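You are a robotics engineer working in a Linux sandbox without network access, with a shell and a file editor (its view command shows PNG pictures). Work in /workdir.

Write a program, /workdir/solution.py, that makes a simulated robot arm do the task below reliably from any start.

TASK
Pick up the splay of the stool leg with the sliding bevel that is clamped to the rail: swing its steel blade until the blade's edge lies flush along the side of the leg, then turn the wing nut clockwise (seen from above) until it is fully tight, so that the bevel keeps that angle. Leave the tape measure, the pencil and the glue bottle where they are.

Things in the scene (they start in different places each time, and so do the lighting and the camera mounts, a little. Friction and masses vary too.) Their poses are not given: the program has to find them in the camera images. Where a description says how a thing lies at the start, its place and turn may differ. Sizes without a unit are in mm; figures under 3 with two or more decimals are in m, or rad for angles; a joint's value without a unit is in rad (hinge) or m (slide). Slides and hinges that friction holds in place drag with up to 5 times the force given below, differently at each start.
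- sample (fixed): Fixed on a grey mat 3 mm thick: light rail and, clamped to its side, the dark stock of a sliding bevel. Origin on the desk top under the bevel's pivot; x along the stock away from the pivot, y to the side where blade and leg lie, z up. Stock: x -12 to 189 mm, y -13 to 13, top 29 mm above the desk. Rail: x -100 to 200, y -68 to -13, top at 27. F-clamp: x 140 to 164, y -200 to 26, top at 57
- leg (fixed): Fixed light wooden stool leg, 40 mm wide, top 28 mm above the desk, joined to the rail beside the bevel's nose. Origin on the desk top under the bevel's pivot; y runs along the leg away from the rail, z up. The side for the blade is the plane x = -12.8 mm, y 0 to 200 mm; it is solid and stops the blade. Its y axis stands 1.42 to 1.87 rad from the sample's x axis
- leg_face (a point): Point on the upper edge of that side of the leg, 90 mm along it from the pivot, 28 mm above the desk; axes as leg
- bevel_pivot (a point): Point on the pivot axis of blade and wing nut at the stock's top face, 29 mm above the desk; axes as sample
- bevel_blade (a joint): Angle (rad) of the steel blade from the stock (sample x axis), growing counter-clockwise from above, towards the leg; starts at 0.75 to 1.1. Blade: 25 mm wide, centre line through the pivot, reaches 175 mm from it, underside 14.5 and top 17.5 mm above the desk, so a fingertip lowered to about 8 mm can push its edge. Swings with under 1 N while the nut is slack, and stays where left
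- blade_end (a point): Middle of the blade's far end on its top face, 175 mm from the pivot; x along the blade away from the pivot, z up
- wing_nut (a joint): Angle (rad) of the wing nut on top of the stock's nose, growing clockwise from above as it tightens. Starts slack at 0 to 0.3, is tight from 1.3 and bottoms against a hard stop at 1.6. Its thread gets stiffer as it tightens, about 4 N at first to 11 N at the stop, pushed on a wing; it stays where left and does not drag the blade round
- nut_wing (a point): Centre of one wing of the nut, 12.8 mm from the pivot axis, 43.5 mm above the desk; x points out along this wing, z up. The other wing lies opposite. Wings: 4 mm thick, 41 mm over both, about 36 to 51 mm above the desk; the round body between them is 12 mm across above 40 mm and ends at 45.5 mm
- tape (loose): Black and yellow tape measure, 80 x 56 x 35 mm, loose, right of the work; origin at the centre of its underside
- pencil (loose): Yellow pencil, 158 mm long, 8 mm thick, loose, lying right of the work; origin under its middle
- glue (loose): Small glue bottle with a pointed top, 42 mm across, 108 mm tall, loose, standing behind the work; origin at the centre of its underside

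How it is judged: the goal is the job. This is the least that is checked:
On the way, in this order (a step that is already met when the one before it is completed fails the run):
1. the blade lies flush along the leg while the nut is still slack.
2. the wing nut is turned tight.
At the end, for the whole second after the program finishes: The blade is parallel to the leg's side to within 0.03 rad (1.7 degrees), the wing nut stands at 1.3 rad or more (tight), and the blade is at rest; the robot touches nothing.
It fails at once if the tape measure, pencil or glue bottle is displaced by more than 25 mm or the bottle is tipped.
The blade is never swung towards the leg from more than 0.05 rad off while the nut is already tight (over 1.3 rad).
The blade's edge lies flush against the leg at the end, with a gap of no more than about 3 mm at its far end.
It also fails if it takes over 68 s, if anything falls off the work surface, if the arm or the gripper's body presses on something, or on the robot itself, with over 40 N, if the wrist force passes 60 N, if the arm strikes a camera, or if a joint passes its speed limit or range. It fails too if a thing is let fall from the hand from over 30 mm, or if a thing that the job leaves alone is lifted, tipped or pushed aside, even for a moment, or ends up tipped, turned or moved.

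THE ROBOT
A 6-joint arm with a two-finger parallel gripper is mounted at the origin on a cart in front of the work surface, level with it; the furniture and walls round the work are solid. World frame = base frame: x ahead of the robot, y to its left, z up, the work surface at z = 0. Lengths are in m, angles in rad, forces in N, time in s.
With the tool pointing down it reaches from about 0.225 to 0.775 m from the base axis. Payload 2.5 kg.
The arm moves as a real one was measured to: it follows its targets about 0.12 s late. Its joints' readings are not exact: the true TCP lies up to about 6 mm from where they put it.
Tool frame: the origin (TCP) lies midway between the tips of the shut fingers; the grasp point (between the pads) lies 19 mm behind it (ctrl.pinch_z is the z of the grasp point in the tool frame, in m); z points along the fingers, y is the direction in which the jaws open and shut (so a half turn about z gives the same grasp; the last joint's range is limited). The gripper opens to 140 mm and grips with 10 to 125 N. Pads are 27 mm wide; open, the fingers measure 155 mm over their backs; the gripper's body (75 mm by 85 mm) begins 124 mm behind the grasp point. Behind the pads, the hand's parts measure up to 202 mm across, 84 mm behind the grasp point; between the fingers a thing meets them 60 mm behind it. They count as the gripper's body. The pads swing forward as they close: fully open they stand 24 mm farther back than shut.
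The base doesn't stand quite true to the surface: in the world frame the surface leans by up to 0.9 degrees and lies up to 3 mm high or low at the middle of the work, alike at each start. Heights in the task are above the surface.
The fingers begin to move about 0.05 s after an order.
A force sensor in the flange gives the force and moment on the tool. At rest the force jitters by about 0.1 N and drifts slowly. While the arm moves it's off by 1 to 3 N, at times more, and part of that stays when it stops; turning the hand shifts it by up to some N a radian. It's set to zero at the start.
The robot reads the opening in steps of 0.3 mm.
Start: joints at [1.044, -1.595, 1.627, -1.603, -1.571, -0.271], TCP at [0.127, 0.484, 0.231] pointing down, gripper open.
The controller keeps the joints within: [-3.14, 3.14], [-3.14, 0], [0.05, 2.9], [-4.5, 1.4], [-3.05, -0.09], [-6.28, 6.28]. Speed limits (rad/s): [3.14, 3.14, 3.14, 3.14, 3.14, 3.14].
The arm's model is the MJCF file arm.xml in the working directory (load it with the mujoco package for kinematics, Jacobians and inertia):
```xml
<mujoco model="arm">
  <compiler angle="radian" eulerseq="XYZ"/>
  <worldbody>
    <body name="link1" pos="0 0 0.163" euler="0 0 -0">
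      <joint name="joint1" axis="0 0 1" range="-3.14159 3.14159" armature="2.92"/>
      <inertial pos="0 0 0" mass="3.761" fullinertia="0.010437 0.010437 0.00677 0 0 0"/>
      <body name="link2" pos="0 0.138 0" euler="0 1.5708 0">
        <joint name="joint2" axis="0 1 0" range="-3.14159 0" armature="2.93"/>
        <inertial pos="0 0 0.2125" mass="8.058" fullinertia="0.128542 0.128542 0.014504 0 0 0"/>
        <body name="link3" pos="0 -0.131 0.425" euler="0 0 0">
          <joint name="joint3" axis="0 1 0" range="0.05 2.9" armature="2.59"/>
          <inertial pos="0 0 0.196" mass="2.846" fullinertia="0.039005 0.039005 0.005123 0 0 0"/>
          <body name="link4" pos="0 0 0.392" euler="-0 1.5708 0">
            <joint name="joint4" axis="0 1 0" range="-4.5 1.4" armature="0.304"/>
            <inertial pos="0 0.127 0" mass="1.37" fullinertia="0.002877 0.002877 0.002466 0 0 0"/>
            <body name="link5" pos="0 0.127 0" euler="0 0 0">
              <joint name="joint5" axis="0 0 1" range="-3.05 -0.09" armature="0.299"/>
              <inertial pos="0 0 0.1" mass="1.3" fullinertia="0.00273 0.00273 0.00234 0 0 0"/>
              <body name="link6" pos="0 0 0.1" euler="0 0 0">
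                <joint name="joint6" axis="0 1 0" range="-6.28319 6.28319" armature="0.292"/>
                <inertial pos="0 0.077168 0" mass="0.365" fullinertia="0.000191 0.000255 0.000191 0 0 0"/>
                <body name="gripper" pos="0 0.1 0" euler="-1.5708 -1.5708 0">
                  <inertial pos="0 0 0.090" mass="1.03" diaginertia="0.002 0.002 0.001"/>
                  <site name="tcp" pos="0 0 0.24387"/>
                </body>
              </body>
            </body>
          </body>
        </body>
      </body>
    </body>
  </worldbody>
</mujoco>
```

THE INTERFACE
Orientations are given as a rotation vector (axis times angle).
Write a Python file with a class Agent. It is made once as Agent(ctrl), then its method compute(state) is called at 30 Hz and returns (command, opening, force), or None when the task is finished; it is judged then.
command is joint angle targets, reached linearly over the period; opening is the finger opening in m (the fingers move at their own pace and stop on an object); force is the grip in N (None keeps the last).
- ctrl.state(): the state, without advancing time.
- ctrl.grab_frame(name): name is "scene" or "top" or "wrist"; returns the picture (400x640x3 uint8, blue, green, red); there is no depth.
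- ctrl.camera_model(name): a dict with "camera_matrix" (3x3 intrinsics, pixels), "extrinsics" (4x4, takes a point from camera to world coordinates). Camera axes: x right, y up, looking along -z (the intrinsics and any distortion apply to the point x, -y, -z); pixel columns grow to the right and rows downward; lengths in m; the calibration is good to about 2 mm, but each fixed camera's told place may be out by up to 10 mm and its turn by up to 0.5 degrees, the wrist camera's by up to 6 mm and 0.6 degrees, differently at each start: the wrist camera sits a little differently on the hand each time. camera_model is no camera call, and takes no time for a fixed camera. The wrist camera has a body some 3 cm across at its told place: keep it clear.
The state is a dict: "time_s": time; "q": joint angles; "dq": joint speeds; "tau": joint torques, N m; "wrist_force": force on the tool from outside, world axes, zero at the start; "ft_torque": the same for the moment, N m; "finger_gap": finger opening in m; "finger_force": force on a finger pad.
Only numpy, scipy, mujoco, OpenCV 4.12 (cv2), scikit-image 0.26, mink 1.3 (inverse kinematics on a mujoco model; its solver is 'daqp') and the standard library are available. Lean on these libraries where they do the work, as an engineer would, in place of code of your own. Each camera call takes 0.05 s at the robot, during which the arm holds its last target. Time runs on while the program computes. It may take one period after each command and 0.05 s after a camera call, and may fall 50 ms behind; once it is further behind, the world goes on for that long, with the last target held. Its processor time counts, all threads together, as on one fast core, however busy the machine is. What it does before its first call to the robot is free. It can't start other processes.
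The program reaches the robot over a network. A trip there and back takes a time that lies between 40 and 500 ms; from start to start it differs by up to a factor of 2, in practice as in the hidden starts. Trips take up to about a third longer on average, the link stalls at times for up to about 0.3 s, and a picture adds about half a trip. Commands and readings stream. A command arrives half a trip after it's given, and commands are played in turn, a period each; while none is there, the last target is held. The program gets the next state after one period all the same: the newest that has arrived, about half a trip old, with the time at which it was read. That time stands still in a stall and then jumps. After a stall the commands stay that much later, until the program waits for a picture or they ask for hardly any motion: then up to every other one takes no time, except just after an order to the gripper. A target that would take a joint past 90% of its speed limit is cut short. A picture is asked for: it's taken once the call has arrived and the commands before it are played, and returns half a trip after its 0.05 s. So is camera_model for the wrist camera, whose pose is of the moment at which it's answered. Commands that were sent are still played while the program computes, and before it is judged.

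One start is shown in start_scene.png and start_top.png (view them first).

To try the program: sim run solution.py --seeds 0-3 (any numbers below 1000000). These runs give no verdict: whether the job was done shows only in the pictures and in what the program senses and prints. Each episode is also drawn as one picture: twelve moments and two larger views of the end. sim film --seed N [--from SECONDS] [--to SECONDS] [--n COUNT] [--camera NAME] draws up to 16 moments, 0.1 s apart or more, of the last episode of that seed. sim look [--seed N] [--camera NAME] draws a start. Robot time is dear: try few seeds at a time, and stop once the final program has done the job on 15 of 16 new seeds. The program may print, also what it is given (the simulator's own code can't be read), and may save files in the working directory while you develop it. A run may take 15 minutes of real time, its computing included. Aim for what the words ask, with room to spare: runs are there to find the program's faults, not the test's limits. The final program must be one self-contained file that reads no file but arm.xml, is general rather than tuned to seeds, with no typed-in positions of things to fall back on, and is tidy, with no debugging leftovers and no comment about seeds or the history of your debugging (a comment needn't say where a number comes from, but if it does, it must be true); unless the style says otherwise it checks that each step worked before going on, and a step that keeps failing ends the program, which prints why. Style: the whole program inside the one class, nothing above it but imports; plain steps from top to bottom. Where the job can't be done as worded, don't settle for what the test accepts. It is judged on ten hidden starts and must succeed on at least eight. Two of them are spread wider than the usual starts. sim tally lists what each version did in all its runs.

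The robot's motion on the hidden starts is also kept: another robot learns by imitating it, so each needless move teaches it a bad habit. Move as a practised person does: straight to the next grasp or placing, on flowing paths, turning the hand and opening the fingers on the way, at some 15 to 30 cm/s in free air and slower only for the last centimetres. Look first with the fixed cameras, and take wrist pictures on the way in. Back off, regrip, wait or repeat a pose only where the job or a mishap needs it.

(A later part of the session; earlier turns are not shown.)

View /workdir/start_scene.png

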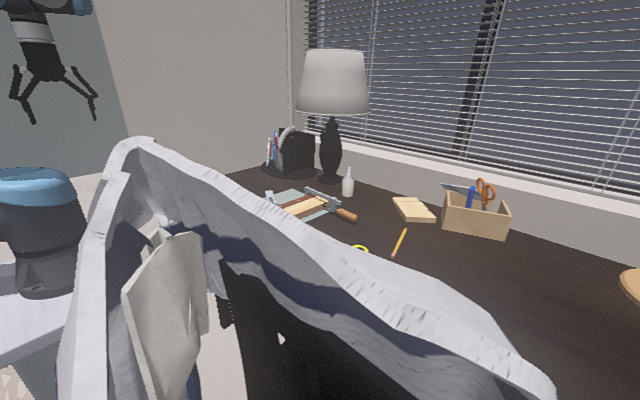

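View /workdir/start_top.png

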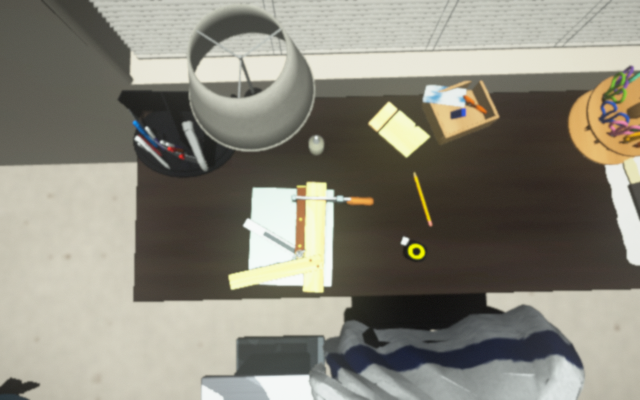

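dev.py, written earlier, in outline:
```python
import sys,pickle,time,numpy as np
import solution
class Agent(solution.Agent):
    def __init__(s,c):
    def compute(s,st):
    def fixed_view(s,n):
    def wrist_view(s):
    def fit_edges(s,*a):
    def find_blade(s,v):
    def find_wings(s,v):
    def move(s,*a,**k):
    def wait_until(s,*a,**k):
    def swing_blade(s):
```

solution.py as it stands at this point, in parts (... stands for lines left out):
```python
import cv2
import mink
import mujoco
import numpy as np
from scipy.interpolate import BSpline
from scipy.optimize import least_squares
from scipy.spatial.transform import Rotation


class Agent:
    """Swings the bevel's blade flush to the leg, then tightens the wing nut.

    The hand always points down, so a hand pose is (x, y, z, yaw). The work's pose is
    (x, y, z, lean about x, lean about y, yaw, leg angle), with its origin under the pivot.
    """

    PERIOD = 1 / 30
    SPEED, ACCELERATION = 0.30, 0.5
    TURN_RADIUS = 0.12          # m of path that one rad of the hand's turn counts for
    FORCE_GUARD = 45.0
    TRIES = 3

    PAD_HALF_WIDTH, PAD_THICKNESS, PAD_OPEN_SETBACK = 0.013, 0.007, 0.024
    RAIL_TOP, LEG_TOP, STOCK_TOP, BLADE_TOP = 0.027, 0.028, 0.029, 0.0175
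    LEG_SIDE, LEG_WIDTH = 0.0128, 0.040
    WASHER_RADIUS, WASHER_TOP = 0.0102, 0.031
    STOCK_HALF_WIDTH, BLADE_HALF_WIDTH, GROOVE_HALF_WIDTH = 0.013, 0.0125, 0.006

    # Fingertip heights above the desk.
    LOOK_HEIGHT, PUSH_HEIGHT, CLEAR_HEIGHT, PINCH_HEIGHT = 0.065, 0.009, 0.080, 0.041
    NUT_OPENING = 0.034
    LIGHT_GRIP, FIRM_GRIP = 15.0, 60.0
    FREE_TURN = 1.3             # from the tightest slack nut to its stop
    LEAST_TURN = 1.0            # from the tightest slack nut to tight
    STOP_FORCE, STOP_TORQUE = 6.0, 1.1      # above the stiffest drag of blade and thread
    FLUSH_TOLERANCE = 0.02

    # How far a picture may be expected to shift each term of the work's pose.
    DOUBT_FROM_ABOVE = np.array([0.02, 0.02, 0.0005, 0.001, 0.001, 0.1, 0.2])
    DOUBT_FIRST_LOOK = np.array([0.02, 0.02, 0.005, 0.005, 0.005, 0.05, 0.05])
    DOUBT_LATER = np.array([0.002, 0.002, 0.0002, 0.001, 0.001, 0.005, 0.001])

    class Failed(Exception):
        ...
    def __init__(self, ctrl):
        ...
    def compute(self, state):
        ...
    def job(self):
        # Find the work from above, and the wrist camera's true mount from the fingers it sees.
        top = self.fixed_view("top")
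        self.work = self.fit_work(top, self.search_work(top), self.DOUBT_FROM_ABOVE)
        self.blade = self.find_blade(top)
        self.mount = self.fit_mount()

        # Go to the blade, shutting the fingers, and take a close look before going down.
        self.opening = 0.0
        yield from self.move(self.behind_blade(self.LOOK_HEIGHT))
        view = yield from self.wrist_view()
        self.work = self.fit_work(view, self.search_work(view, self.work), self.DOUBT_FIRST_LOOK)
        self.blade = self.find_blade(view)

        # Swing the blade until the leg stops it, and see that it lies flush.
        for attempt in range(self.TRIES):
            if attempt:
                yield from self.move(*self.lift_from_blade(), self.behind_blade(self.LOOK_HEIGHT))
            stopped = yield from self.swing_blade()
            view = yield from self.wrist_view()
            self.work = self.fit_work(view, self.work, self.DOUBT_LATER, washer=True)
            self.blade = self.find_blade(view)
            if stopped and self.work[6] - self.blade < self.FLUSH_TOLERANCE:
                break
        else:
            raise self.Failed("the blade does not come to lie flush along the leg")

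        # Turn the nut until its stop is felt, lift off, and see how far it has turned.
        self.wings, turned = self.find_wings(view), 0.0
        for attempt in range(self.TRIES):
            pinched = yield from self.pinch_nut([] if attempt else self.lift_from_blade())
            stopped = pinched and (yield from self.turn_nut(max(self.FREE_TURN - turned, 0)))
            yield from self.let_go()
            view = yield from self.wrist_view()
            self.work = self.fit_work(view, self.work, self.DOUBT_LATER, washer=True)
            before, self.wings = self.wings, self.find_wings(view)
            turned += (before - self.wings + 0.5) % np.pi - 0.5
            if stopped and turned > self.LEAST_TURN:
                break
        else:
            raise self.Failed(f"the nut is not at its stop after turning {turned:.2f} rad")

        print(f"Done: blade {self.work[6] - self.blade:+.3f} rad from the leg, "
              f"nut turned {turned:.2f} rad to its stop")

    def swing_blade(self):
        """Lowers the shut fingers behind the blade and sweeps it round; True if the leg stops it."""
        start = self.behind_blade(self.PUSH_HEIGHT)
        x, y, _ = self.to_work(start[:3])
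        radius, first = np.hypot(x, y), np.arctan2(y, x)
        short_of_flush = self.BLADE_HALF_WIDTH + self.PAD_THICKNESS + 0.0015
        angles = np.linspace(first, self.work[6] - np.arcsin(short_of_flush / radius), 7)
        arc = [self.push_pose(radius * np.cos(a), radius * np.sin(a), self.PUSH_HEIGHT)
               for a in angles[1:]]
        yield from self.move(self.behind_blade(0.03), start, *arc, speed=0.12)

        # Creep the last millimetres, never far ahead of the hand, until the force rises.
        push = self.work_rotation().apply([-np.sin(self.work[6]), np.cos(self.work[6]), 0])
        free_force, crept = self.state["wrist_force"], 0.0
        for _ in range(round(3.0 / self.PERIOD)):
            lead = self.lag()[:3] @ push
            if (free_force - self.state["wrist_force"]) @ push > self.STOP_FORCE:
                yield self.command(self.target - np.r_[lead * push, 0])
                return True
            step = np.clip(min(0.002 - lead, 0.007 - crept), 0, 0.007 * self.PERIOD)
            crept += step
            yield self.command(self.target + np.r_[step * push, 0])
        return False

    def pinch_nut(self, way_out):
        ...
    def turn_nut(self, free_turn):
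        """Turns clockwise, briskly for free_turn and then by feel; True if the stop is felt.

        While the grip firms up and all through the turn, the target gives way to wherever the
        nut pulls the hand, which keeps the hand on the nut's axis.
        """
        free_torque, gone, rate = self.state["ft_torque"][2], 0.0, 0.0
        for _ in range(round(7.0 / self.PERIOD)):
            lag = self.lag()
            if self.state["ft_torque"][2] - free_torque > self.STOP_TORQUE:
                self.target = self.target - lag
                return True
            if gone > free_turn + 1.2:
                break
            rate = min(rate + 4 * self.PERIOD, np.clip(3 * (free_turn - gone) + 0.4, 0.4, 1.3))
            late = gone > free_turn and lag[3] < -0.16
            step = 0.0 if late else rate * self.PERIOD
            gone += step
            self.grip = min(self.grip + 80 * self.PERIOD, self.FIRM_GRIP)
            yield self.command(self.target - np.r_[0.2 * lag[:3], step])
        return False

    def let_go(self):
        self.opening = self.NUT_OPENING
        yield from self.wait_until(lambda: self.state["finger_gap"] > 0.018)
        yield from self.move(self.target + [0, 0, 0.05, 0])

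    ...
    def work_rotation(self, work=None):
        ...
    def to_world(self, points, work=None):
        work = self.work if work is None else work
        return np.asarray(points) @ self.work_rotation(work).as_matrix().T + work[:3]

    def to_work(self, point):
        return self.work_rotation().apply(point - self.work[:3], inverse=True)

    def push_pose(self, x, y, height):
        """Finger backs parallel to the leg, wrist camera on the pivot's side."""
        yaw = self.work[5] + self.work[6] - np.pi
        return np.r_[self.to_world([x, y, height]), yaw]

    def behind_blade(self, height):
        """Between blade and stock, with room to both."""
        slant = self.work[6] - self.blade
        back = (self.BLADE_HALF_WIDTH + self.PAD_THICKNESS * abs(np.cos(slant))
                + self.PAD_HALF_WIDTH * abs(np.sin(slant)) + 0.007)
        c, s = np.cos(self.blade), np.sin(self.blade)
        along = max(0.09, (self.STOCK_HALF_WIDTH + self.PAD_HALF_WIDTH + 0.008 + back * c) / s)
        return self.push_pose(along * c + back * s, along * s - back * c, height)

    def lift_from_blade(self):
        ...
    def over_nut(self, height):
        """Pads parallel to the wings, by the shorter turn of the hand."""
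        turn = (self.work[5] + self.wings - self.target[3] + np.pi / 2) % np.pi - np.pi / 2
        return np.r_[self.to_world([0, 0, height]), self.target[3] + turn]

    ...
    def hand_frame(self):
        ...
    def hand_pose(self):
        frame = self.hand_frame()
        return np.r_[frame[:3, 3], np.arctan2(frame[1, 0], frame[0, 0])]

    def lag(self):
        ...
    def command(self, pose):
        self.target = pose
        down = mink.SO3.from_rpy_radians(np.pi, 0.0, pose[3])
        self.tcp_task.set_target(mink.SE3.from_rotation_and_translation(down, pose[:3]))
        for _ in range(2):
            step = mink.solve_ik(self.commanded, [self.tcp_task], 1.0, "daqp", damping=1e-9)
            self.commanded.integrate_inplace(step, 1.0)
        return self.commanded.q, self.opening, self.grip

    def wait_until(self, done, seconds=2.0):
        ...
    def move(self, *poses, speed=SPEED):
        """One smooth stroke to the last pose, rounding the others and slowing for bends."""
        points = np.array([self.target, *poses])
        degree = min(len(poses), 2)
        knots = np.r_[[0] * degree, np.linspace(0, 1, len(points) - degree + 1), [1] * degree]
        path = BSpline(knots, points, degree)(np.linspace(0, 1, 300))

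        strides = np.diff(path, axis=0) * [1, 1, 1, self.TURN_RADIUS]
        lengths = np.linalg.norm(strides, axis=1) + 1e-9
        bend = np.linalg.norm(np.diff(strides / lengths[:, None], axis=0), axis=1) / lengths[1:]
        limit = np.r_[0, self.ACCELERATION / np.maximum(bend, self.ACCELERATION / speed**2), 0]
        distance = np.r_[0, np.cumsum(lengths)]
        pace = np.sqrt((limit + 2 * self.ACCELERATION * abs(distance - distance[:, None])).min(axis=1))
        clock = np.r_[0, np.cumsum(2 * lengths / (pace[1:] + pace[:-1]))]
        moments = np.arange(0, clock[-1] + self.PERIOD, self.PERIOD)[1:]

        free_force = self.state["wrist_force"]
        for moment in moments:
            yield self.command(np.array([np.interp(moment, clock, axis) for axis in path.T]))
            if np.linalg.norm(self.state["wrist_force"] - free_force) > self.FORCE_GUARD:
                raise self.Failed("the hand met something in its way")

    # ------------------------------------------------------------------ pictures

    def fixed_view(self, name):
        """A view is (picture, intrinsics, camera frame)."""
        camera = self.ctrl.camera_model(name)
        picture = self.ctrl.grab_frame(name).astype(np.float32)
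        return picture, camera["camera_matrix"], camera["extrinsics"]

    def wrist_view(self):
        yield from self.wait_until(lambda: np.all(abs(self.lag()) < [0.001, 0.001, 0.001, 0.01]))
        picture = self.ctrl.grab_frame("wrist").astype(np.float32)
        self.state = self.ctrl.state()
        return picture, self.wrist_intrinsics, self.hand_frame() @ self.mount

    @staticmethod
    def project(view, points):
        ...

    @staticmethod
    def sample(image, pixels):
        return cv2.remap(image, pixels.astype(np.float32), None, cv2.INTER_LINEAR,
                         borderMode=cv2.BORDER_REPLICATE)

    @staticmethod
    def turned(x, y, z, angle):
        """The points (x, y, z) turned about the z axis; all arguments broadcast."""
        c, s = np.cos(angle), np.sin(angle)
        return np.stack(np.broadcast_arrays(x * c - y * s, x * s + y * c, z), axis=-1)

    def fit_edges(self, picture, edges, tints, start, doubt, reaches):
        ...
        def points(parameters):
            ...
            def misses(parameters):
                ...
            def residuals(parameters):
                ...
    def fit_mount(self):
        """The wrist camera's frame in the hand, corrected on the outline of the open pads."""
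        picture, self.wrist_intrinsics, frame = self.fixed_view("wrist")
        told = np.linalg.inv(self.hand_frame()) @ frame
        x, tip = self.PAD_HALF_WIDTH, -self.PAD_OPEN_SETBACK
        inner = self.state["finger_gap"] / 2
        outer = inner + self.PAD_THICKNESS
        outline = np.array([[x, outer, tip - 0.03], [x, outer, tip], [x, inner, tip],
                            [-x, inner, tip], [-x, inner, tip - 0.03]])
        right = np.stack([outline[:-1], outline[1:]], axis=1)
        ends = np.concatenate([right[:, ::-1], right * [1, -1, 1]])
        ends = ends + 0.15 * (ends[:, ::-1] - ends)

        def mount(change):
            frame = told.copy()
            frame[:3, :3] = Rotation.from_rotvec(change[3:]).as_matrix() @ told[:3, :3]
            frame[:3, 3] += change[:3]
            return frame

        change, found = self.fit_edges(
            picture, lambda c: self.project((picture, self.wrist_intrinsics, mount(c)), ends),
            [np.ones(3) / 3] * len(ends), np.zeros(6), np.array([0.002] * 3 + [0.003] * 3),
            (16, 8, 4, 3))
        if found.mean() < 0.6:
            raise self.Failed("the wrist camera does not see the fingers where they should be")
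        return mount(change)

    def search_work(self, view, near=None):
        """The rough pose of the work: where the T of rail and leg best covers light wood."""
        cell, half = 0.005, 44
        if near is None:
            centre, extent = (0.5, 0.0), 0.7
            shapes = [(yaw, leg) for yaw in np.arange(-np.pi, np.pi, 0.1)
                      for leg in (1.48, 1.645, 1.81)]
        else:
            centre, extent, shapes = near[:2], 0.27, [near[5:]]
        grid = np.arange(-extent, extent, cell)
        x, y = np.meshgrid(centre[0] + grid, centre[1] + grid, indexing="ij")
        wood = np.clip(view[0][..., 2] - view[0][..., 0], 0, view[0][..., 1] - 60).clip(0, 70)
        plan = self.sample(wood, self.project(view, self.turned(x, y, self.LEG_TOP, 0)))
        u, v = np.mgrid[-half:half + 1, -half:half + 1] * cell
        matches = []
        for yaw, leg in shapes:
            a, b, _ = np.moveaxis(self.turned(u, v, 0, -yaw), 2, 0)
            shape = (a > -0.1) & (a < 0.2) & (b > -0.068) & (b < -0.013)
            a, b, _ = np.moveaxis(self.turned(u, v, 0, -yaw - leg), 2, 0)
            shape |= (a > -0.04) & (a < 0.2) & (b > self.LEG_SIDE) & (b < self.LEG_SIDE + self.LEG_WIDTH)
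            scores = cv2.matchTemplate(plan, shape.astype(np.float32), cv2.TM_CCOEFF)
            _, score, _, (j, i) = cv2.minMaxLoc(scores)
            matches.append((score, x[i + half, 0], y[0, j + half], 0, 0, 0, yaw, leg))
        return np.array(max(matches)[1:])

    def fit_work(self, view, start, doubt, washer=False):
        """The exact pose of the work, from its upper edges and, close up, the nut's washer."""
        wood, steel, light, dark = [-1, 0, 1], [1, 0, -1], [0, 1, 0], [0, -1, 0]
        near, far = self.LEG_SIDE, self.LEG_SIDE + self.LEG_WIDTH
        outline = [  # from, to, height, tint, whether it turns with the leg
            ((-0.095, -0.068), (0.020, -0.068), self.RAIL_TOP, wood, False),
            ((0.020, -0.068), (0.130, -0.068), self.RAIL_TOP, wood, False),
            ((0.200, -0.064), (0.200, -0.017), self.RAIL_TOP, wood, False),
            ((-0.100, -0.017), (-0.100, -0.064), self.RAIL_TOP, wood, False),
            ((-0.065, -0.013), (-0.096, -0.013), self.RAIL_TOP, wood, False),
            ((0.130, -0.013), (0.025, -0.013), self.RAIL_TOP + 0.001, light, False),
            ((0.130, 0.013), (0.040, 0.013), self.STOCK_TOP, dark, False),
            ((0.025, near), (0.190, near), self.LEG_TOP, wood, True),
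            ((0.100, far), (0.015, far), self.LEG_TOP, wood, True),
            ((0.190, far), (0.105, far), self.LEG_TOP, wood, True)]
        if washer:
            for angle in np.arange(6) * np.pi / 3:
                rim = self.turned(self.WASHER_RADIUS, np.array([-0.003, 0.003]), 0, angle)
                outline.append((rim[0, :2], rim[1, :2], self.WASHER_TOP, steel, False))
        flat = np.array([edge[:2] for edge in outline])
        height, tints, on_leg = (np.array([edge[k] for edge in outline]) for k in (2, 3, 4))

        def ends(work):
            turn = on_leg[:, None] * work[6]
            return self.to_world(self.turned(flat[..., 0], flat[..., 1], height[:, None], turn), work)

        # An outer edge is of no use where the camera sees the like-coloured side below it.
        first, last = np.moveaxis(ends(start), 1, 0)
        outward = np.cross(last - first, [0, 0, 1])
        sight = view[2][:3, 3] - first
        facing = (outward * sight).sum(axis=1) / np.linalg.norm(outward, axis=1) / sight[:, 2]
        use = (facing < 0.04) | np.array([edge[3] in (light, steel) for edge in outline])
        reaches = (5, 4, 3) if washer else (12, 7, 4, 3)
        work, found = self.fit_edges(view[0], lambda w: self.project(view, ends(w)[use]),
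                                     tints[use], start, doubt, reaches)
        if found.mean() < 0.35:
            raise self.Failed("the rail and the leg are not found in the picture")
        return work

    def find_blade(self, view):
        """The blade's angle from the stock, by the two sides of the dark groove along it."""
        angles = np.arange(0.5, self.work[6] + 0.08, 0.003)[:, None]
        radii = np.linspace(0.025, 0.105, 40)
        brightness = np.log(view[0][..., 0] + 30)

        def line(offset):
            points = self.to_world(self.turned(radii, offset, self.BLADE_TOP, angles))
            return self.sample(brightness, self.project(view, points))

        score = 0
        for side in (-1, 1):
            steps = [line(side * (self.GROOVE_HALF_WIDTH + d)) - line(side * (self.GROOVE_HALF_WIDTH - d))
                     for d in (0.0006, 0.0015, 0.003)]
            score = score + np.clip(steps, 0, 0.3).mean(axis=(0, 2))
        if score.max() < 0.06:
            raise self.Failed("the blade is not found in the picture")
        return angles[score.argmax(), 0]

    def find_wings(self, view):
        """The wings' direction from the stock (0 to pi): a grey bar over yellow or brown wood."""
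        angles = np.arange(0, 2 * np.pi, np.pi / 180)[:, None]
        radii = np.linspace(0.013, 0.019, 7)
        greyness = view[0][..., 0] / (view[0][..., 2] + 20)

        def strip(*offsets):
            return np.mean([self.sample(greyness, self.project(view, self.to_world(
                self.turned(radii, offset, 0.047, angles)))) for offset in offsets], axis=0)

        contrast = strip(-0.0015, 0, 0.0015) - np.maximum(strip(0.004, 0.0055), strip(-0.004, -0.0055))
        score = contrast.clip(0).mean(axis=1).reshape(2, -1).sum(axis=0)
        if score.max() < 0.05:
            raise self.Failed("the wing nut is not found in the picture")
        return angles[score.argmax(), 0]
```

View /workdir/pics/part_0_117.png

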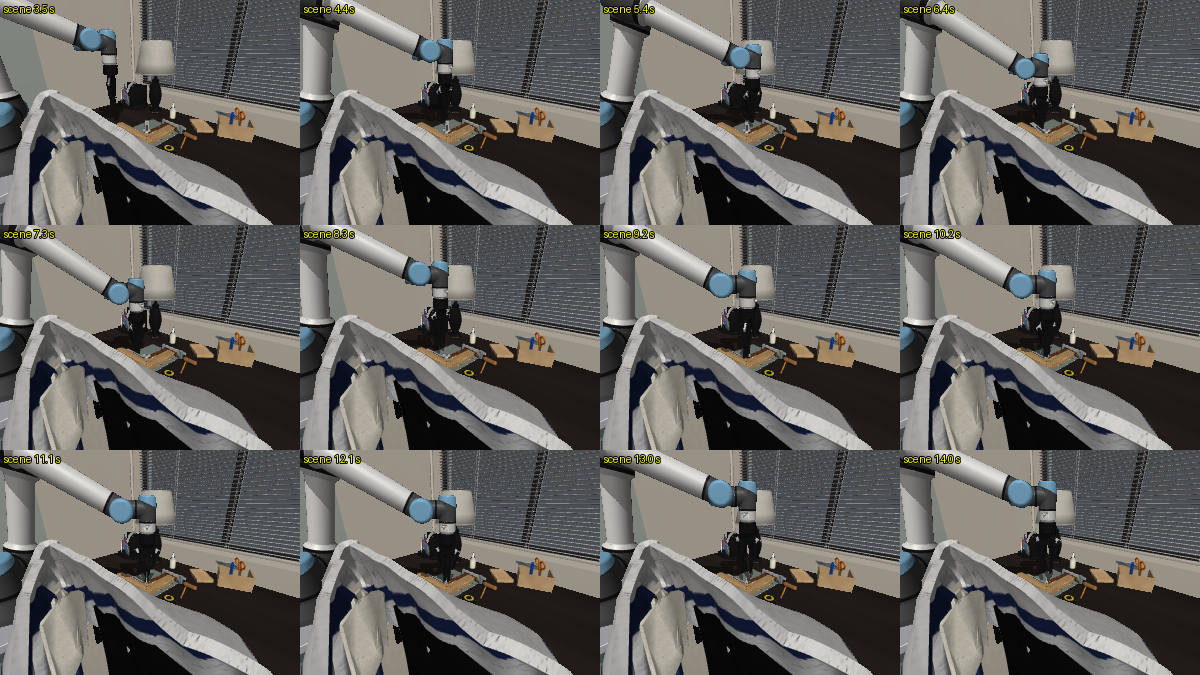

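```bash
cd /workdir; python - <<'E'
s=open('solution.py').read()
def rep(a,b):
    global s
    assert a in s,a
    s=s.replace(a,b)
rep('''    The hand always points down, so a hand pose is (x, y, z, yaw). The work's pose is
    (x, y, z, lean about x, lean about y, yaw, leg angle), with its origin under the pivot.
''','''    The hand points down; its pose is (x, y, z, yaw, lean of the wrist back towards the robot).
    The work's pose is (x, y, z, tilt about x, tilt about y, yaw, leg angle), with its origin on
    the desk under the pivot. A view is (picture, camera matrix, camera frame).
    Steps that move the arm are generators that yield one command a period.
''')
rep("    NUT_OPENING = 0.034\n","    REACH_LEAN = 0.07           # keeps the wrist back from the lamp at the farthest reach\n    NUT_OPENING = 0.034\n")
rep("    STOP_FORCE, STOP_TORQUE = 6.0, 1.1      # above the stiffest drag of blade and thread\n","    STOP_FORCE = 6.0            # rise over the blade's drag that tells of the leg\n    STOP_TORQUE = 1.1           # more than the stiffest thread takes\n")
rep('"""Lowers the shut fingers behind the blade and sweeps it round; True if the leg stops it."""','"""Lowers the fingers behind the blade and sweeps it round; True if the leg stops it."""')
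rep("np.r_[lead * push, 0]","np.r_[lead * push, 0, 0]"); rep("np.r_[step * push, 0]","np.r_[step * push, 0, 0]")
rep("np.r_[0.2 * lag[:3], step]","np.r_[0.2 * lag[:3], step, 0]"); rep("[0, 0, 0.05, 0]","[0, 0, 0.05, 0, 0]")
rep("def push_pose(self, x, y, height):","def push_pose(self, x, y, height, lean=0.0):"); rep("height]), yaw]","height]), yaw, lean]")
rep("along * s - back * c, height)","along * s - back * c, height, self.REACH_LEAN)")
rep('''        arc = [self.push_pose(radius * np.cos(a), radius * np.sin(a), self.PUSH_HEIGHT)
               for a in angles[1:]]
        yield from self.move(self.behind_blade(0.03), start, *arc, speed=0.12)''','''        leans = np.linspace(self.REACH_LEAN, 0, 7)
        arc = [self.push_pose(radius * np.cos(a), radius * np.sin(a), self.PUSH_HEIGHT, lean)
               for a, lean in zip(angles, leans)]
        yield from self.move(self.behind_blade(0.03), *arc, speed=0.12)''')
rep('''        start = self.behind_blade(self.PUSH_HEIGHT)
        x, y, _ = self.to_work(start[:3])''','''        x, y, _ = self.to_work(self.behind_blade(self.PUSH_HEIGHT)[:3])''')
rep("self.target[3] + turn]","self.target[3] + turn, 0]")
rep("np.arctan2(frame[1, 0], frame[0, 0])]","np.arctan2(frame[1, 0], frame[0, 0]), np.arcsin(frame[0, 2])]")
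rep("mink.SO3.from_rpy_radians(np.pi, 0.0, pose[3])","mink.SO3.from_y_radians(-pose[4]) @ mink.SO3.from_rpy_radians(np.pi, 0.0, pose[3])")
rep("[1, 1, 1, self.TURN_RADIUS]","[1, 1, 1, self.TURN_RADIUS, self.TURN_RADIUS]")
rep("np.all(abs(self.lag()) < [0.001, 0.001, 0.001, 0.01])","np.all(abs(self.lag()) < [0.001] * 3 + [0.01] * 2)")
rep('''        pace = np.sqrt((limit + 2 * self.ACCELERATION * abs(distance - distance[:, None])).min(axis=1))
''','''        apart = abs(distance - distance[:, None])
        pace = np.sqrt((limit + 2 * self.ACCELERATION * apart).min(axis=1))
''')
rep('''        strides = np.diff''','''        # As fast as the speed, the bends and the room to start and stop allow.
        strides = np.diff''')
rep('''            late = gone > free_turn and lag[3] < -0.16
            step = 0.0 if late else rate * self.PERIOD''','''            readings_late = gone > free_turn and lag[3] < -0.16
            step = 0.0 if readings_late else rate * self.PERIOD''')
s=s.replace("self.turned(","self.about_z(").replace("def turned(","def about_z(").replace("fixed_view","told_view")
rep('"""A view is (picture, intrinsics, camera frame)."""','"""A picture, with the camera where the robot says it is."""')
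rep('''    def wrist_view(self):
''','''    def wrist_view(self):
        """A wrist picture once the hand has arrived, with the camera on its corrected mount."""
''')
rep("        wood = np.clip(view[0][..., 2] - view[0][..., 0], 0, view[0][..., 1] - 60).clip(0, 70)\n","        blue, green, red = cv2.split(view[0])\n        wood = np.minimum(red - blue, green - 60).clip(0, 70)\n")
rep("shape |= (a > -0.04) & (a < 0.2) & (b > self.LEG_SIDE) & (b < self.LEG_SIDE + self.LEG_WIDTH)","shape |= (a > -0.04) & (a < 0.2) & (b > self.LEG_SIDE) & (b < self.LEG_FAR_SIDE)")
rep("LEG_SIDE, LEG_WIDTH = 0.0128, 0.040","LEG_SIDE, LEG_FAR_SIDE = 0.0128, 0.0528")
rep("self.LEG_SIDE, self.LEG_SIDE + self.LEG_WIDTH","self.LEG_SIDE, self.LEG_FAR_SIDE")
rep('''            turn = on_leg[:, None] * work[6]
            return self.to_world(self.about_z(flat[..., 0], flat[..., 1], height[:, None], turn), work)''','''            x, y = flat[..., 0], flat[..., 1]
            return self.to_world(self.about_z(x, y, height[:, None], on_leg[:, None] * work[6]), work)'''.replace('''            return self.to_world(self.about_z(x, y, height[:, None], on_leg[:, None] * work[6]), work)''','''            local = self.about_z(x, y, height[:, None], on_leg[:, None] * work[6])
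            return self.to_world(local, work)'''))
rep('''        score = 0
        for side in (-1, 1):
            steps = [line(side * (self.GROOVE_HALF_WIDTH + d)) - line(side * (self.GROOVE_HALF_WIDTH - d))
                     for d in (0.0006, 0.0015, 0.003)]
            score = score + np.clip(steps, 0, 0.3).mean(axis=(0, 2))
        if score.max() < 0.06:''','''        edge = self.GROOVE_HALF_WIDTH
        steps = [line(side * (edge + d)) - line(side * (edge - d))
                 for side in (-1, 1) for d in (0.0006, 0.0015, 0.003)]
        score = np.clip(steps, 0, 0.3).mean(axis=(0, 2))
        if score.max() < 0.04:''')
rep('''        contrast = strip(-0.0015, 0, 0.0015) - np.maximum(strip(0.004, 0.0055), strip(-0.004, -0.0055))
''','''        beside = np.maximum(strip(0.004, 0.0055), strip(-0.004, -0.0055))
        contrast = strip(-0.0015, 0, 0.0015) - beside
''')
rep('''        x, tip = self.PAD_HALF_WIDTH''','''        x, tip = self.PAD_HALF_WIDTH''')
open('solution.py','w').write(s)
s=open('dev.py').read().replace("fixed_view","told_view"); open('dev.py','w').write(s)
s=open('plot.py').read().replace("e=tg-p","e=tg[:4]-p"); open('plot.py','w').write(s)
E
awk 'length>100' solution.py
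cat > fault.py <<'E'
import sys; sys.path.insert(0,'/workdir')
import dev
class Agent(dev.Agent):
    a=b=0
    def swing_blade(s):
        s.a+=1; s.PUSH_HEIGHT=.022 if s.a==1 else .009
        return (yield from super().swing_blade())
    def turn_nut(s,f):
        s.b+=1
        return (yield from super().turn_nut(-.4 if s.b==1 else f))
E
sim run fault.py --seeds 7
python - <<'E'
import pickle,glob,numpy as np
for f in sorted(glob.glob('/workdir/d/r_*'))[2:]:
    L=[l for l in pickle.load(open(f,'rb'))['log'] if l[0]=='turn']; T=np.array([l[3]['ft_torque'][2] for l in L]); print((T-T[0])[::6].round(2))
E
```

```text
seed 7: ran (23.84 s, 0.18 s of it while the program computed)
  peaks (forces smoothed over 0.04 s; joint_speed as a share of its limit): {'wrist_N': 16.67, 'joint_speed': 0.39}
  printed:
    0.0 fit [ 0.509  -0.0538  0.0008 -0.0001 -0.0004 -0.134   1.7997] [1.  1.  1.  1.  1.  1.  1.  0.7 1.  1. ]
       blade 1.0310.0 fit [ 0.0005  0.0022  0.0047 -0.0013  0.0017  0.0043] [1.  1.  1.  1.  1.  1.  0.9 1. ]
    4.2 fit [ 0.509  -0.0553 -0.0005  0.0019  0.0019 -0.1381  1.7913] [1.  1.  1.  1.  1.  1.  1.  1.  0.5]
       blade 1.04
    8.7 swing False off leg line 14.0 z 22.0
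    8.8 fit [ 0.5089 -0.0548 -0.0011  0.0012 -0.004  -0.1371  1.789 ] [1.  0.  1.  1.  1.  0.5 1.  0.3 1.  1.  0.6 1.  1.  0.1]
       blade 1.031
    12.7 swing True off leg line 18.8 z 9.2
    12.9 fit [ 0.509  -0.0548 -0.0016  0.0013 -0.0045 -0.1368  1.7876] [0.8 0.  1.  1.  1.  0.5 1.  0.3 1.  1.  0.6 1.  1.  0.2]
       blade 1.793  wings 2.217
    17.0 turn False hand turned 0.81 shift [-1.1 -0.6  0.3] Tz@1s 0.05 Fmax 14 gap 0.006625
    18.3 fit [ 0.5079 -0.055  -0.0009 -0.0003 -0.0082 -0.1376  1.7879] [1.  1.  1.  1.  1.  0.1 0.8 0.  1.  1.  1.  1.  0.9 1. ]
      wings 1.449
    21.3 turn True hand turned 0.97 shift [ 0.2 -0.1  0.4] Tz@1s 0.08 Fmax 6 gap 0.006095
    22.5 fit [ 0.5082 -0.0549 -0.0012 -0.0005 -0.0085 -0.1358  1.789 ] [1.  1.  0.  1.  1.  0.  0.5 1.  1.  0.8 1.  1.  0.7 1. ]
      wings 0.750
    Done: blade -0.004 rad from the leg, nut turned 1.47 rad to its stop
    d/r_1799221711670.pkl
seed 7 drawn, picture: /workdir/pics/film_12_7.png
1 run
[0.   0.01 0.11 0.11 0.11 0.13 0.13 0.15 0.15 0.21 0.62]
[0.   0.02 0.09 0.1  0.1  0.11 0.11 0.13 0.14 0.14 0.24 0.44 0.57]
[0.   0.03 0.09 0.09 0.09 0.1  0.09 0.1  0.09 0.1  0.08 0.07 0.09 0.29
 0.48]
[0.   0.01 0.09 0.06 0.07 0.06 0.05 0.05 0.04 0.04 0.03 0.03 0.03 0.17
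 0.34 0.57 0.97]
[0.   0.02 0.09 0.08 0.1  0.11 0.11 0.12 0.12 0.11 0.13 0.13 0.29 0.95]
[0.   0.03 0.09 0.11 0.12 0.14 0.14 0.16 0.16 0.16 0.28 0.49 0.62]
[0.   0.   0.12 0.13 0.15 0.18 0.19 0.18 0.19 0.36 0.37 0.79]
[0.   0.03 0.1  0.1  0.1  0.1  0.1  0.1  0.12 0.11 0.11 0.01 0.12 0.12
 0.12 0.14 0.14 0.13 0.28 0.46 0.83]
```

```bash
cd /workdir; sim run solution.py --seeds 2000-2003; sim run solution.py --seeds 2004-2007
```

```text
seed 2000: ran (14.65 s, 0.23 s of it while the program computed)
  peaks (forces smoothed over 0.04 s; joint_speed as a share of its limit): {'wrist_N': 14.86, 'joint_speed': 0.55}
  printed:
    Done: blade -0.006 rad from the leg, nut turned 1.62 rad to its stop
seed 2001: ran (14.73 s, 0.26 s of it while the program computed)
  peaks (forces smoothed over 0.04 s; joint_speed as a share of its limit): {'wrist_N': 11.47, 'joint_speed': 0.41}
  printed:
    Done: blade -0.007 rad from the leg, nut turned 1.41 rad to its stop
seed 2002: ran (13.81 s, 0.26 s of it while the program computed)
  peaks (forces smoothed over 0.04 s; joint_speed as a share of its limit): {'wrist_N': 15.59, 'joint_speed': 0.55}
  printed:
    Done: blade -0.004 rad from the leg, nut turned 1.54 rad to its stop
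seed 2003: ran (13.74 s, 0.23 s of it while the program computed)
  peaks (forces smoothed over 0.04 s; joint_speed as a share of its limit): {'wrist_N': 15.93, 'joint_speed': 0.48}
  printed:
    Done: blade -0.008 rad from the leg, nut turned 1.38 rad to its stop
seed 2000 drawn, picture: /workdir/pics/film_16_2000.png
seed 2001 drawn, picture: /workdir/pics/film_16_2001.png
seed 2002 drawn, picture: /workdir/pics/film_16_2002.png
seed 2003 drawn, picture: /workdir/pics/film_16_2003.png
4 run
seed 2004: ran (14.99 s, 0.34 s of it while the program computed)
  peaks (forces smoothed over 0.04 s; joint_speed as a share of its limit): {'wrist_N': 16.49, 'joint_speed': 0.47}
  printed:
    Done: blade -0.006 rad from the leg, nut turned 1.48 rad to its stop
seed 2005: ran (15.14 s, 0.23 s of it while the program computed)
  peaks (forces smoothed over 0.04 s; joint_speed as a share of its limit): {'wrist_N': 14.78, 'joint_speed': 0.41}
  printed:
    Done: blade -0.007 rad from the leg, nut turned 1.50 rad to its stop
seed 2006: ran (14.17 s, 0.22 s of it while the program computed)
  peaks (forces smoothed over 0.04 s; joint_speed as a share of its limit): {'wrist_N': 16.81, 'joint_speed': 0.42}
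  printed:
    Done: blade -0.005 rad from the leg, nut turned 1.34 rad to its stop
seed 2007: ran (13.48 s, 0.23 s of it while the program computed)
  peaks (forces smoothed over 0.04 s; joint_speed as a share of its limit): {'wrist_N': 15.8, 'joint_speed': 0.59}
  printed:
    Done: blade -0.006 rad from the leg, nut turned 1.57 rad to its stop
seed 2004 drawn, picture: /workdir/pics/film_20_2004.png
seed 2005 drawn, picture: /workdir/pics/film_20_2005.png
seed 2006 drawn, picture: /workdir/pics/film_20_2006.png
seed 2007 drawn, picture: /workdir/pics/film_20_2007.png
4 run
```

View /workdir/pics/film_16_2000.png

```bash
cd /workdir; sim run solution.py --seeds 2008-2011; sim run solution.py --seeds 2012-2015
```

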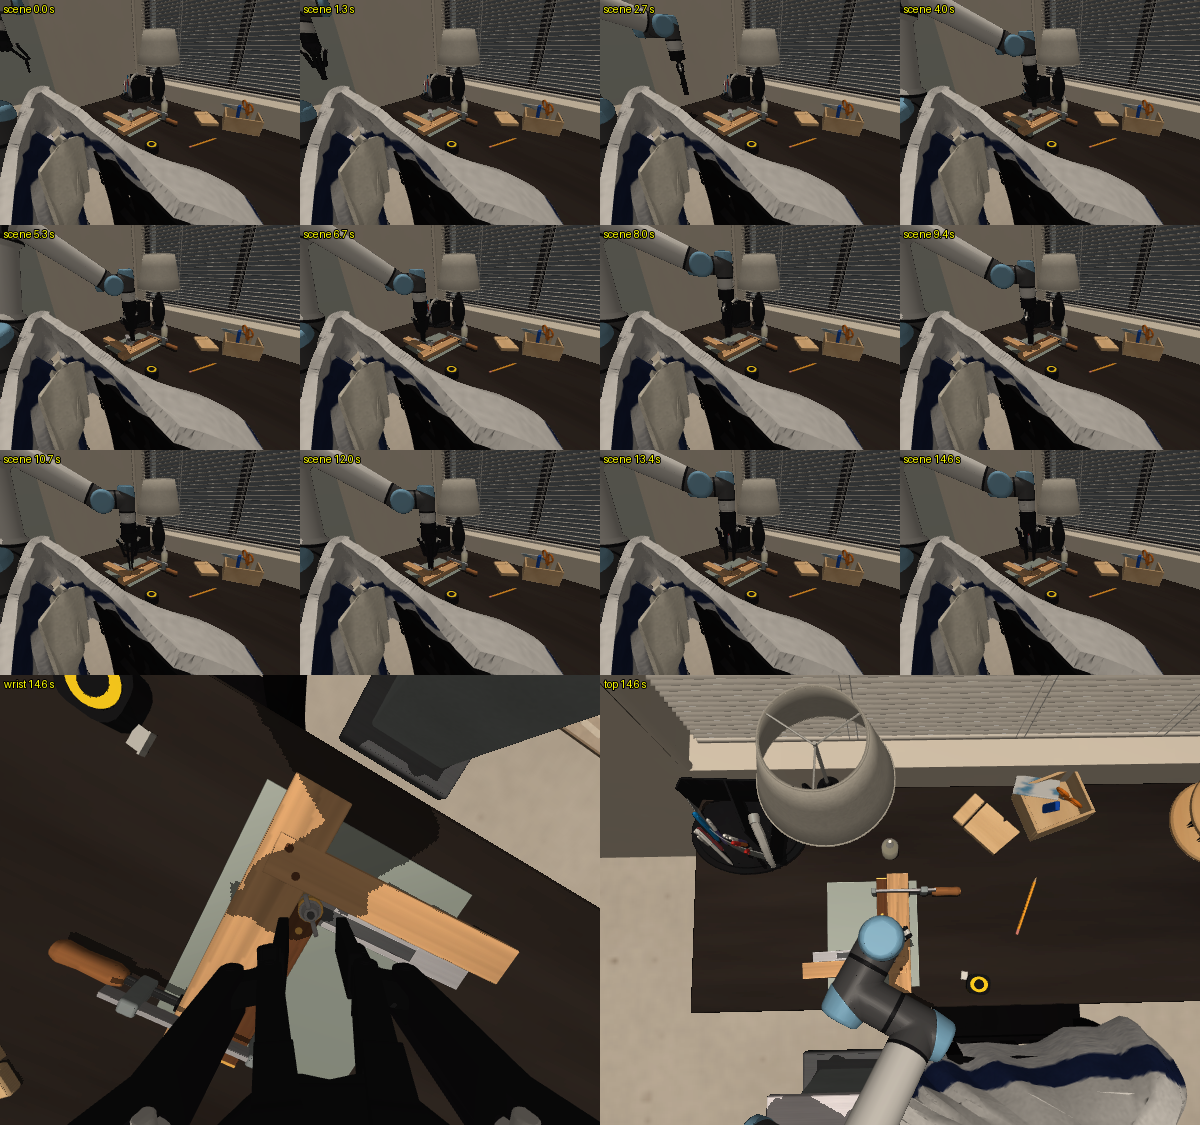

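```text
seed 2008: ran (14.97 s, 0.21 s of it while the program computed)
  peaks (forces smoothed over 0.04 s; joint_speed as a share of its limit): {'wrist_N': 17.46, 'joint_speed': 0.41}
  printed:
    Done: blade -0.008 rad from the leg, nut turned 1.41 rad to its stop
seed 2009: ran (14.53 s, 0.28 s of it while the program computed)
  peaks (forces smoothed over 0.04 s; joint_speed as a share of its limit): {'wrist_N': 17.31, 'joint_speed': 0.56}
  printed:
    Done: blade -0.003 rad from the leg, nut turned 1.61 rad to its stop
seed 2010: ran (14.33 s, 0.28 s of it while the program computed)
  peaks (forces smoothed over 0.04 s; joint_speed as a share of its limit): {'wrist_N': 15.16, 'joint_speed': 0.41}
  printed:
    Done: blade -0.007 rad from the leg, nut turned 1.48 rad to its stop
seed 2011: ran (14.55 s, 0.29 s of it while the program computed)
  peaks (forces smoothed over 0.04 s; joint_speed as a share of its limit): {'wrist_N': 16.21, 'joint_speed': 0.41}
  printed:
    Done: blade -0.002 rad from the leg, nut turned 1.47 rad to its stop
seed 2008 drawn, picture: /workdir/pics/film_24_2008.png
seed 2009 drawn, picture: /workdir/pics/film_24_2009.png
seed 2010 drawn, picture: /workdir/pics/film_24_2010.png
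seed 2011 drawn, picture: /workdir/pics/film_24_2011.png
4 run
seed 2012: ran (14.78 s, 0.3 s of it while the program computed)
  peaks (forces smoothed over 0.04 s; joint_speed as a share of its limit): {'wrist_N': 12.61, 'joint_speed': 0.43}
  printed:
    Done: blade -0.008 rad from the leg, nut turned 1.41 rad to its stop
seed 2013: ran (14.63 s, 0.23 s of it while the program computed)
  peaks (forces smoothed over 0.04 s; joint_speed as a share of its limit): {'wrist_N': 13.3, 'joint_speed': 0.41}
  printed:
    Done: blade -0.006 rad from the leg, nut turned 1.48 rad to its stop
seed 2014: ran (14.13 s, 0.23 s of it while the program computed)
  peaks (forces smoothed over 0.04 s; joint_speed as a share of its limit): {'wrist_N': 17.19, 'joint_speed': 0.41}
  printed:
    Done: blade -0.007 rad from the leg, nut turned 1.34 rad to its stop
seed 2015: ran (13.64 s, 0.26 s of it while the program computed)
  peaks (forces smoothed over 0.04 s; joint_speed as a share of its limit): {'wrist_N': 12.31, 'joint_speed': 0.41}
  printed:
    Done: blade -0.005 rad from the leg, nut turned 1.33 rad to its stop
seed 2012 drawn, picture: /workdir/pics/film_28_2012.png
seed 2013 drawn, picture: /workdir/pics/film_28_2013.png
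seed 2014 drawn, picture: /workdir/pics/film_28_2014.png
seed 2015 drawn, picture: /workdir/pics/film_28_2015.png
4 run
```

```bash
cd /workdir; python - <<'E'
import cv2,glob,numpy as np
W=[];T=[]
for s in range(2000,2016):
    im=cv2.imread(glob.glob(f'pics/film_*_{s}.png')[0])
    W.append(cv2.resize(im[830:1050,250:550],None,fx=1.5,fy=1.5,interpolation=cv2.INTER_CUBIC))
    T.append(np.hstack([cv2.resize(im[y+90:y+180,x+120:x+250],(225,156),interpolation=cv2.INTER_CUBIC) for x,y in((0,0),(900,450))]))
cv2.imwrite('m.png',np.vstack([np.hstack([np.vstack([W[j],T[j]]) for j in range(i,i+4)]) for i in range(0,16,4)]))
E
sim tally; rm -rf __pycache__
```

View /workdir/m.png

```text
version 1, probe.py: 1 runs, on seeds 1; peak wrist force 0 N, highest fall 0 mm, largest shift of a thing to be left alone 0 mm
version 2, probe2.py: 1 runs, on seeds 1; peak wrist force 23 N, highest fall 0 mm, largest shift of a thing to be left alone 0 mm
version 3, dev.py: 1 runs, on seeds 2; peak wrist force 20 N, highest fall 0 mm, largest shift of a thing to be left alone 0 mm
version 4, dev.py: 1 runs, on seeds 3; peak wrist force 34 N, highest fall 0 mm, largest shift of a thing to be left alone 0 mm
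version 5, dev.py: 7 runs, on seeds 4-6,106,109,111,117; peak wrist force 26 N, highest fall 0 mm, largest shift of a thing to be left alone 0 mm
version 6, fault.py: 1 runs, on seeds 7; peak wrist force 17 N, highest fall 0 mm, largest shift of a thing to be left alone 0 mm
version 7, solution.py as it stands: 16 runs, on seeds 2000-2015; peak wrist force 18 N, highest fall 0 mm, largest shift of a thing to be left alone 0 mm
```

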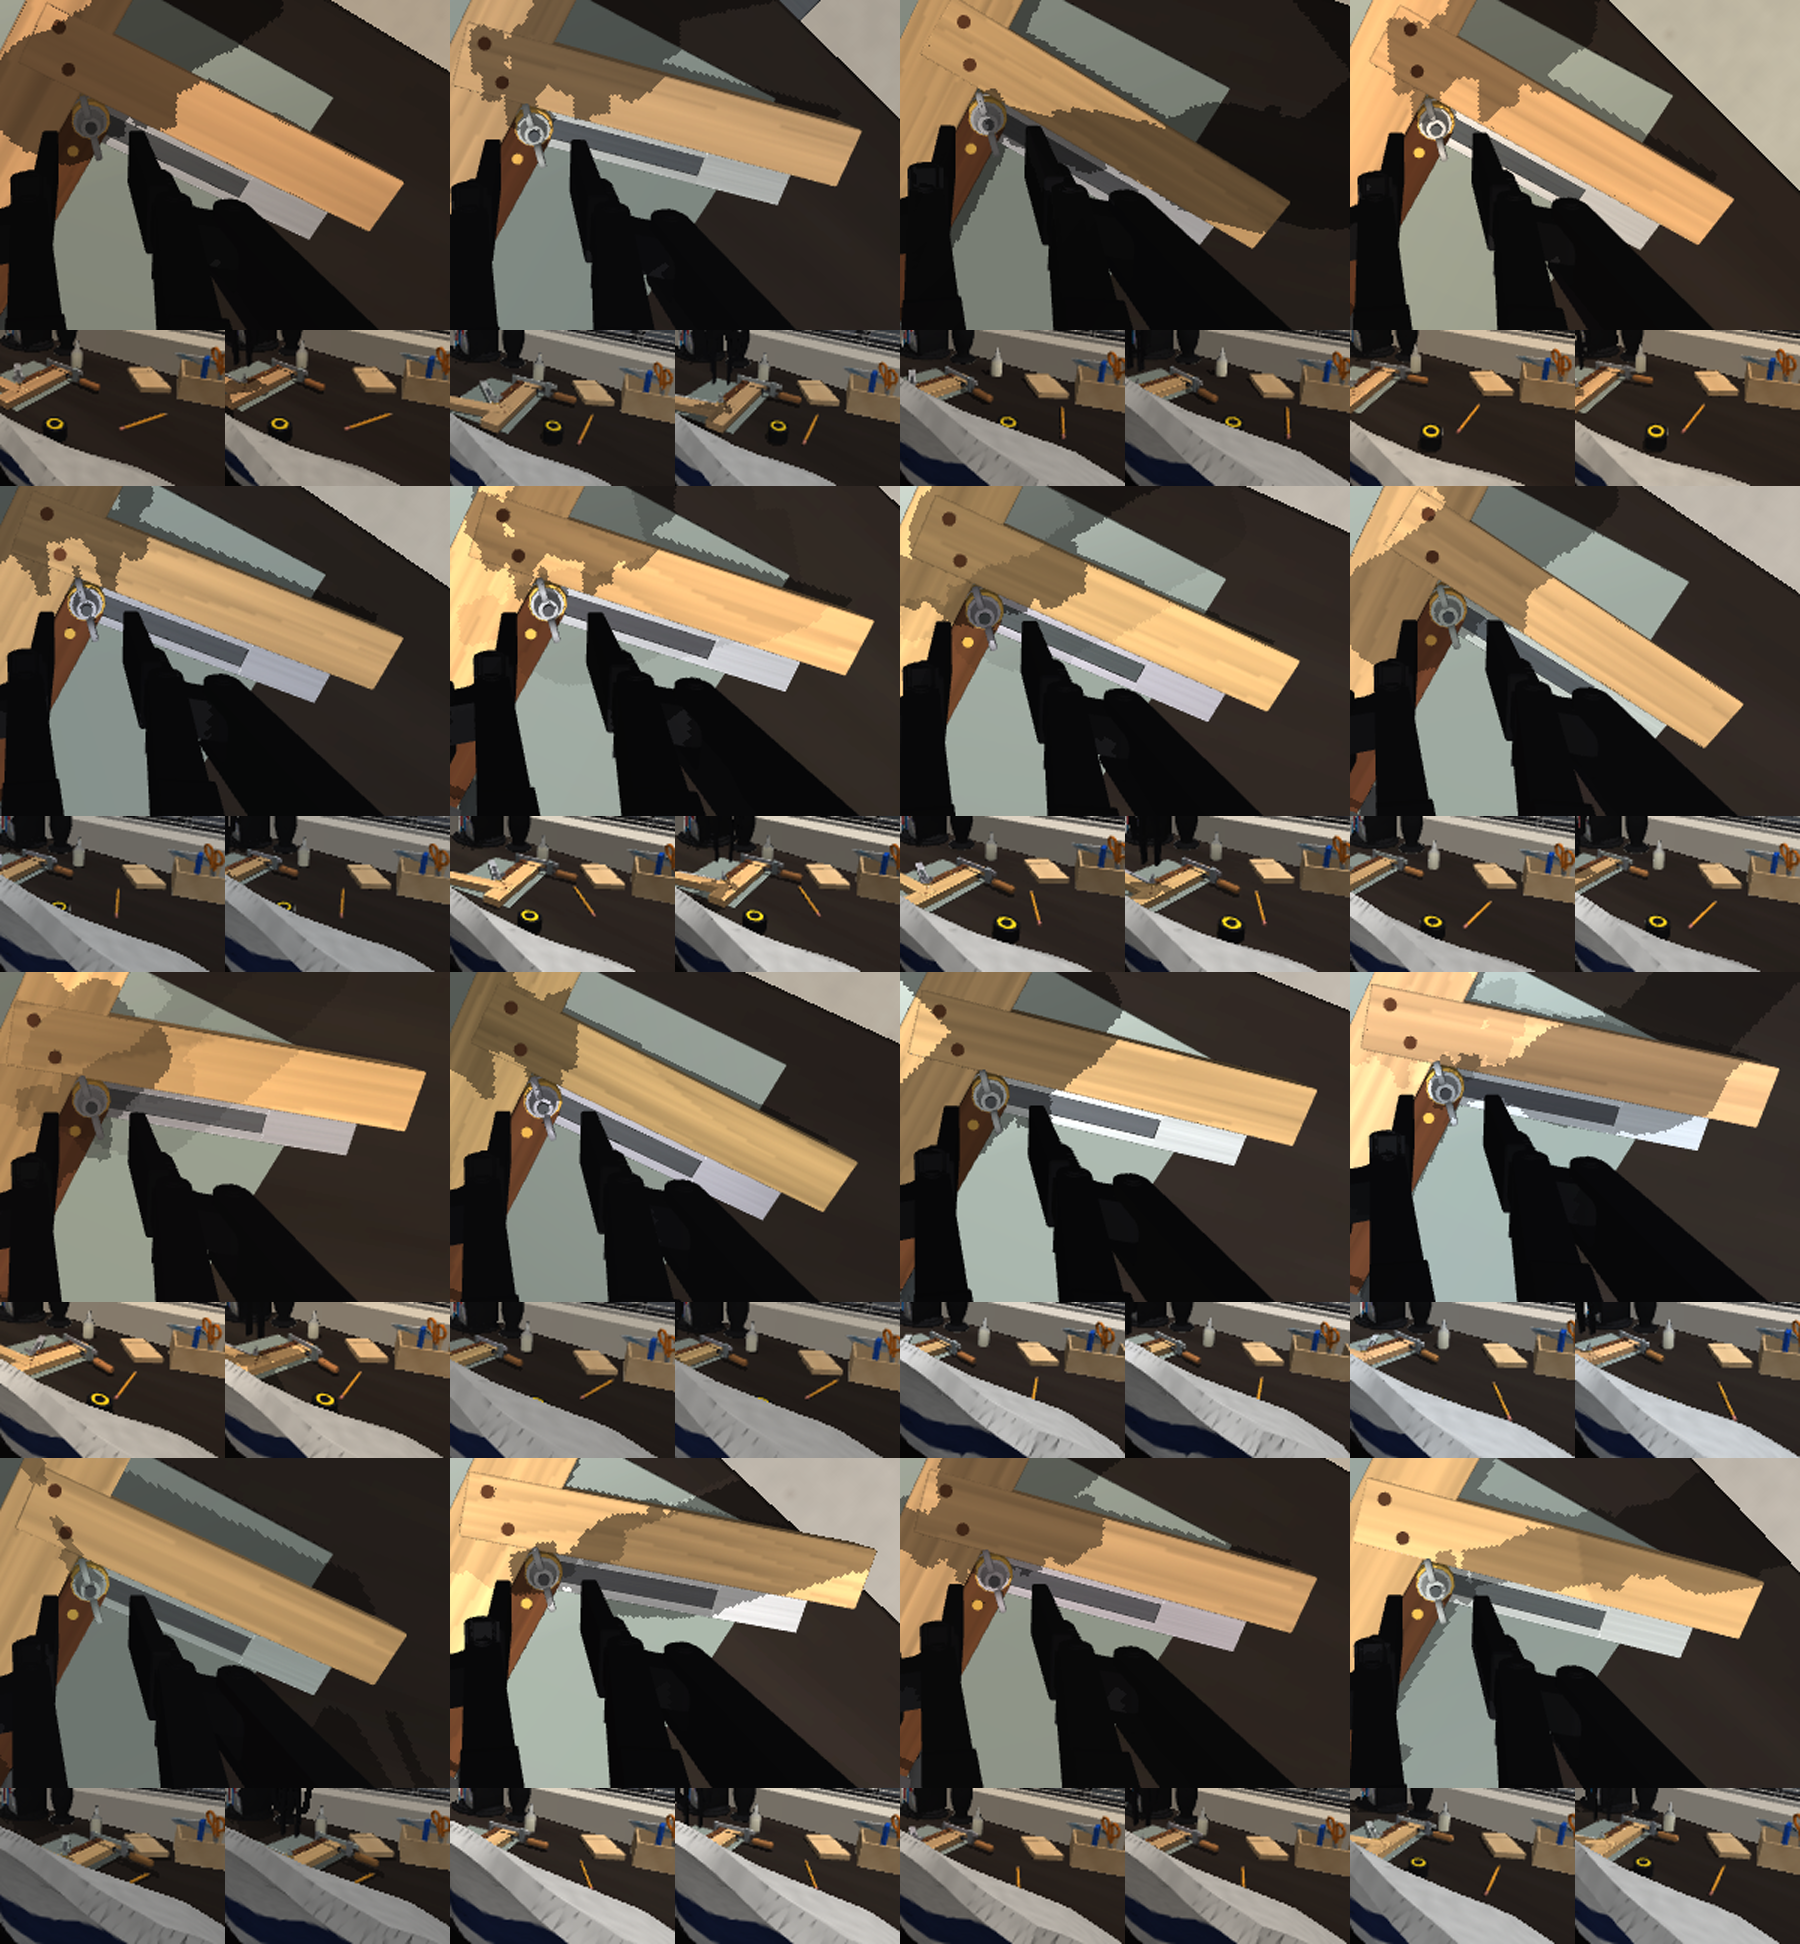

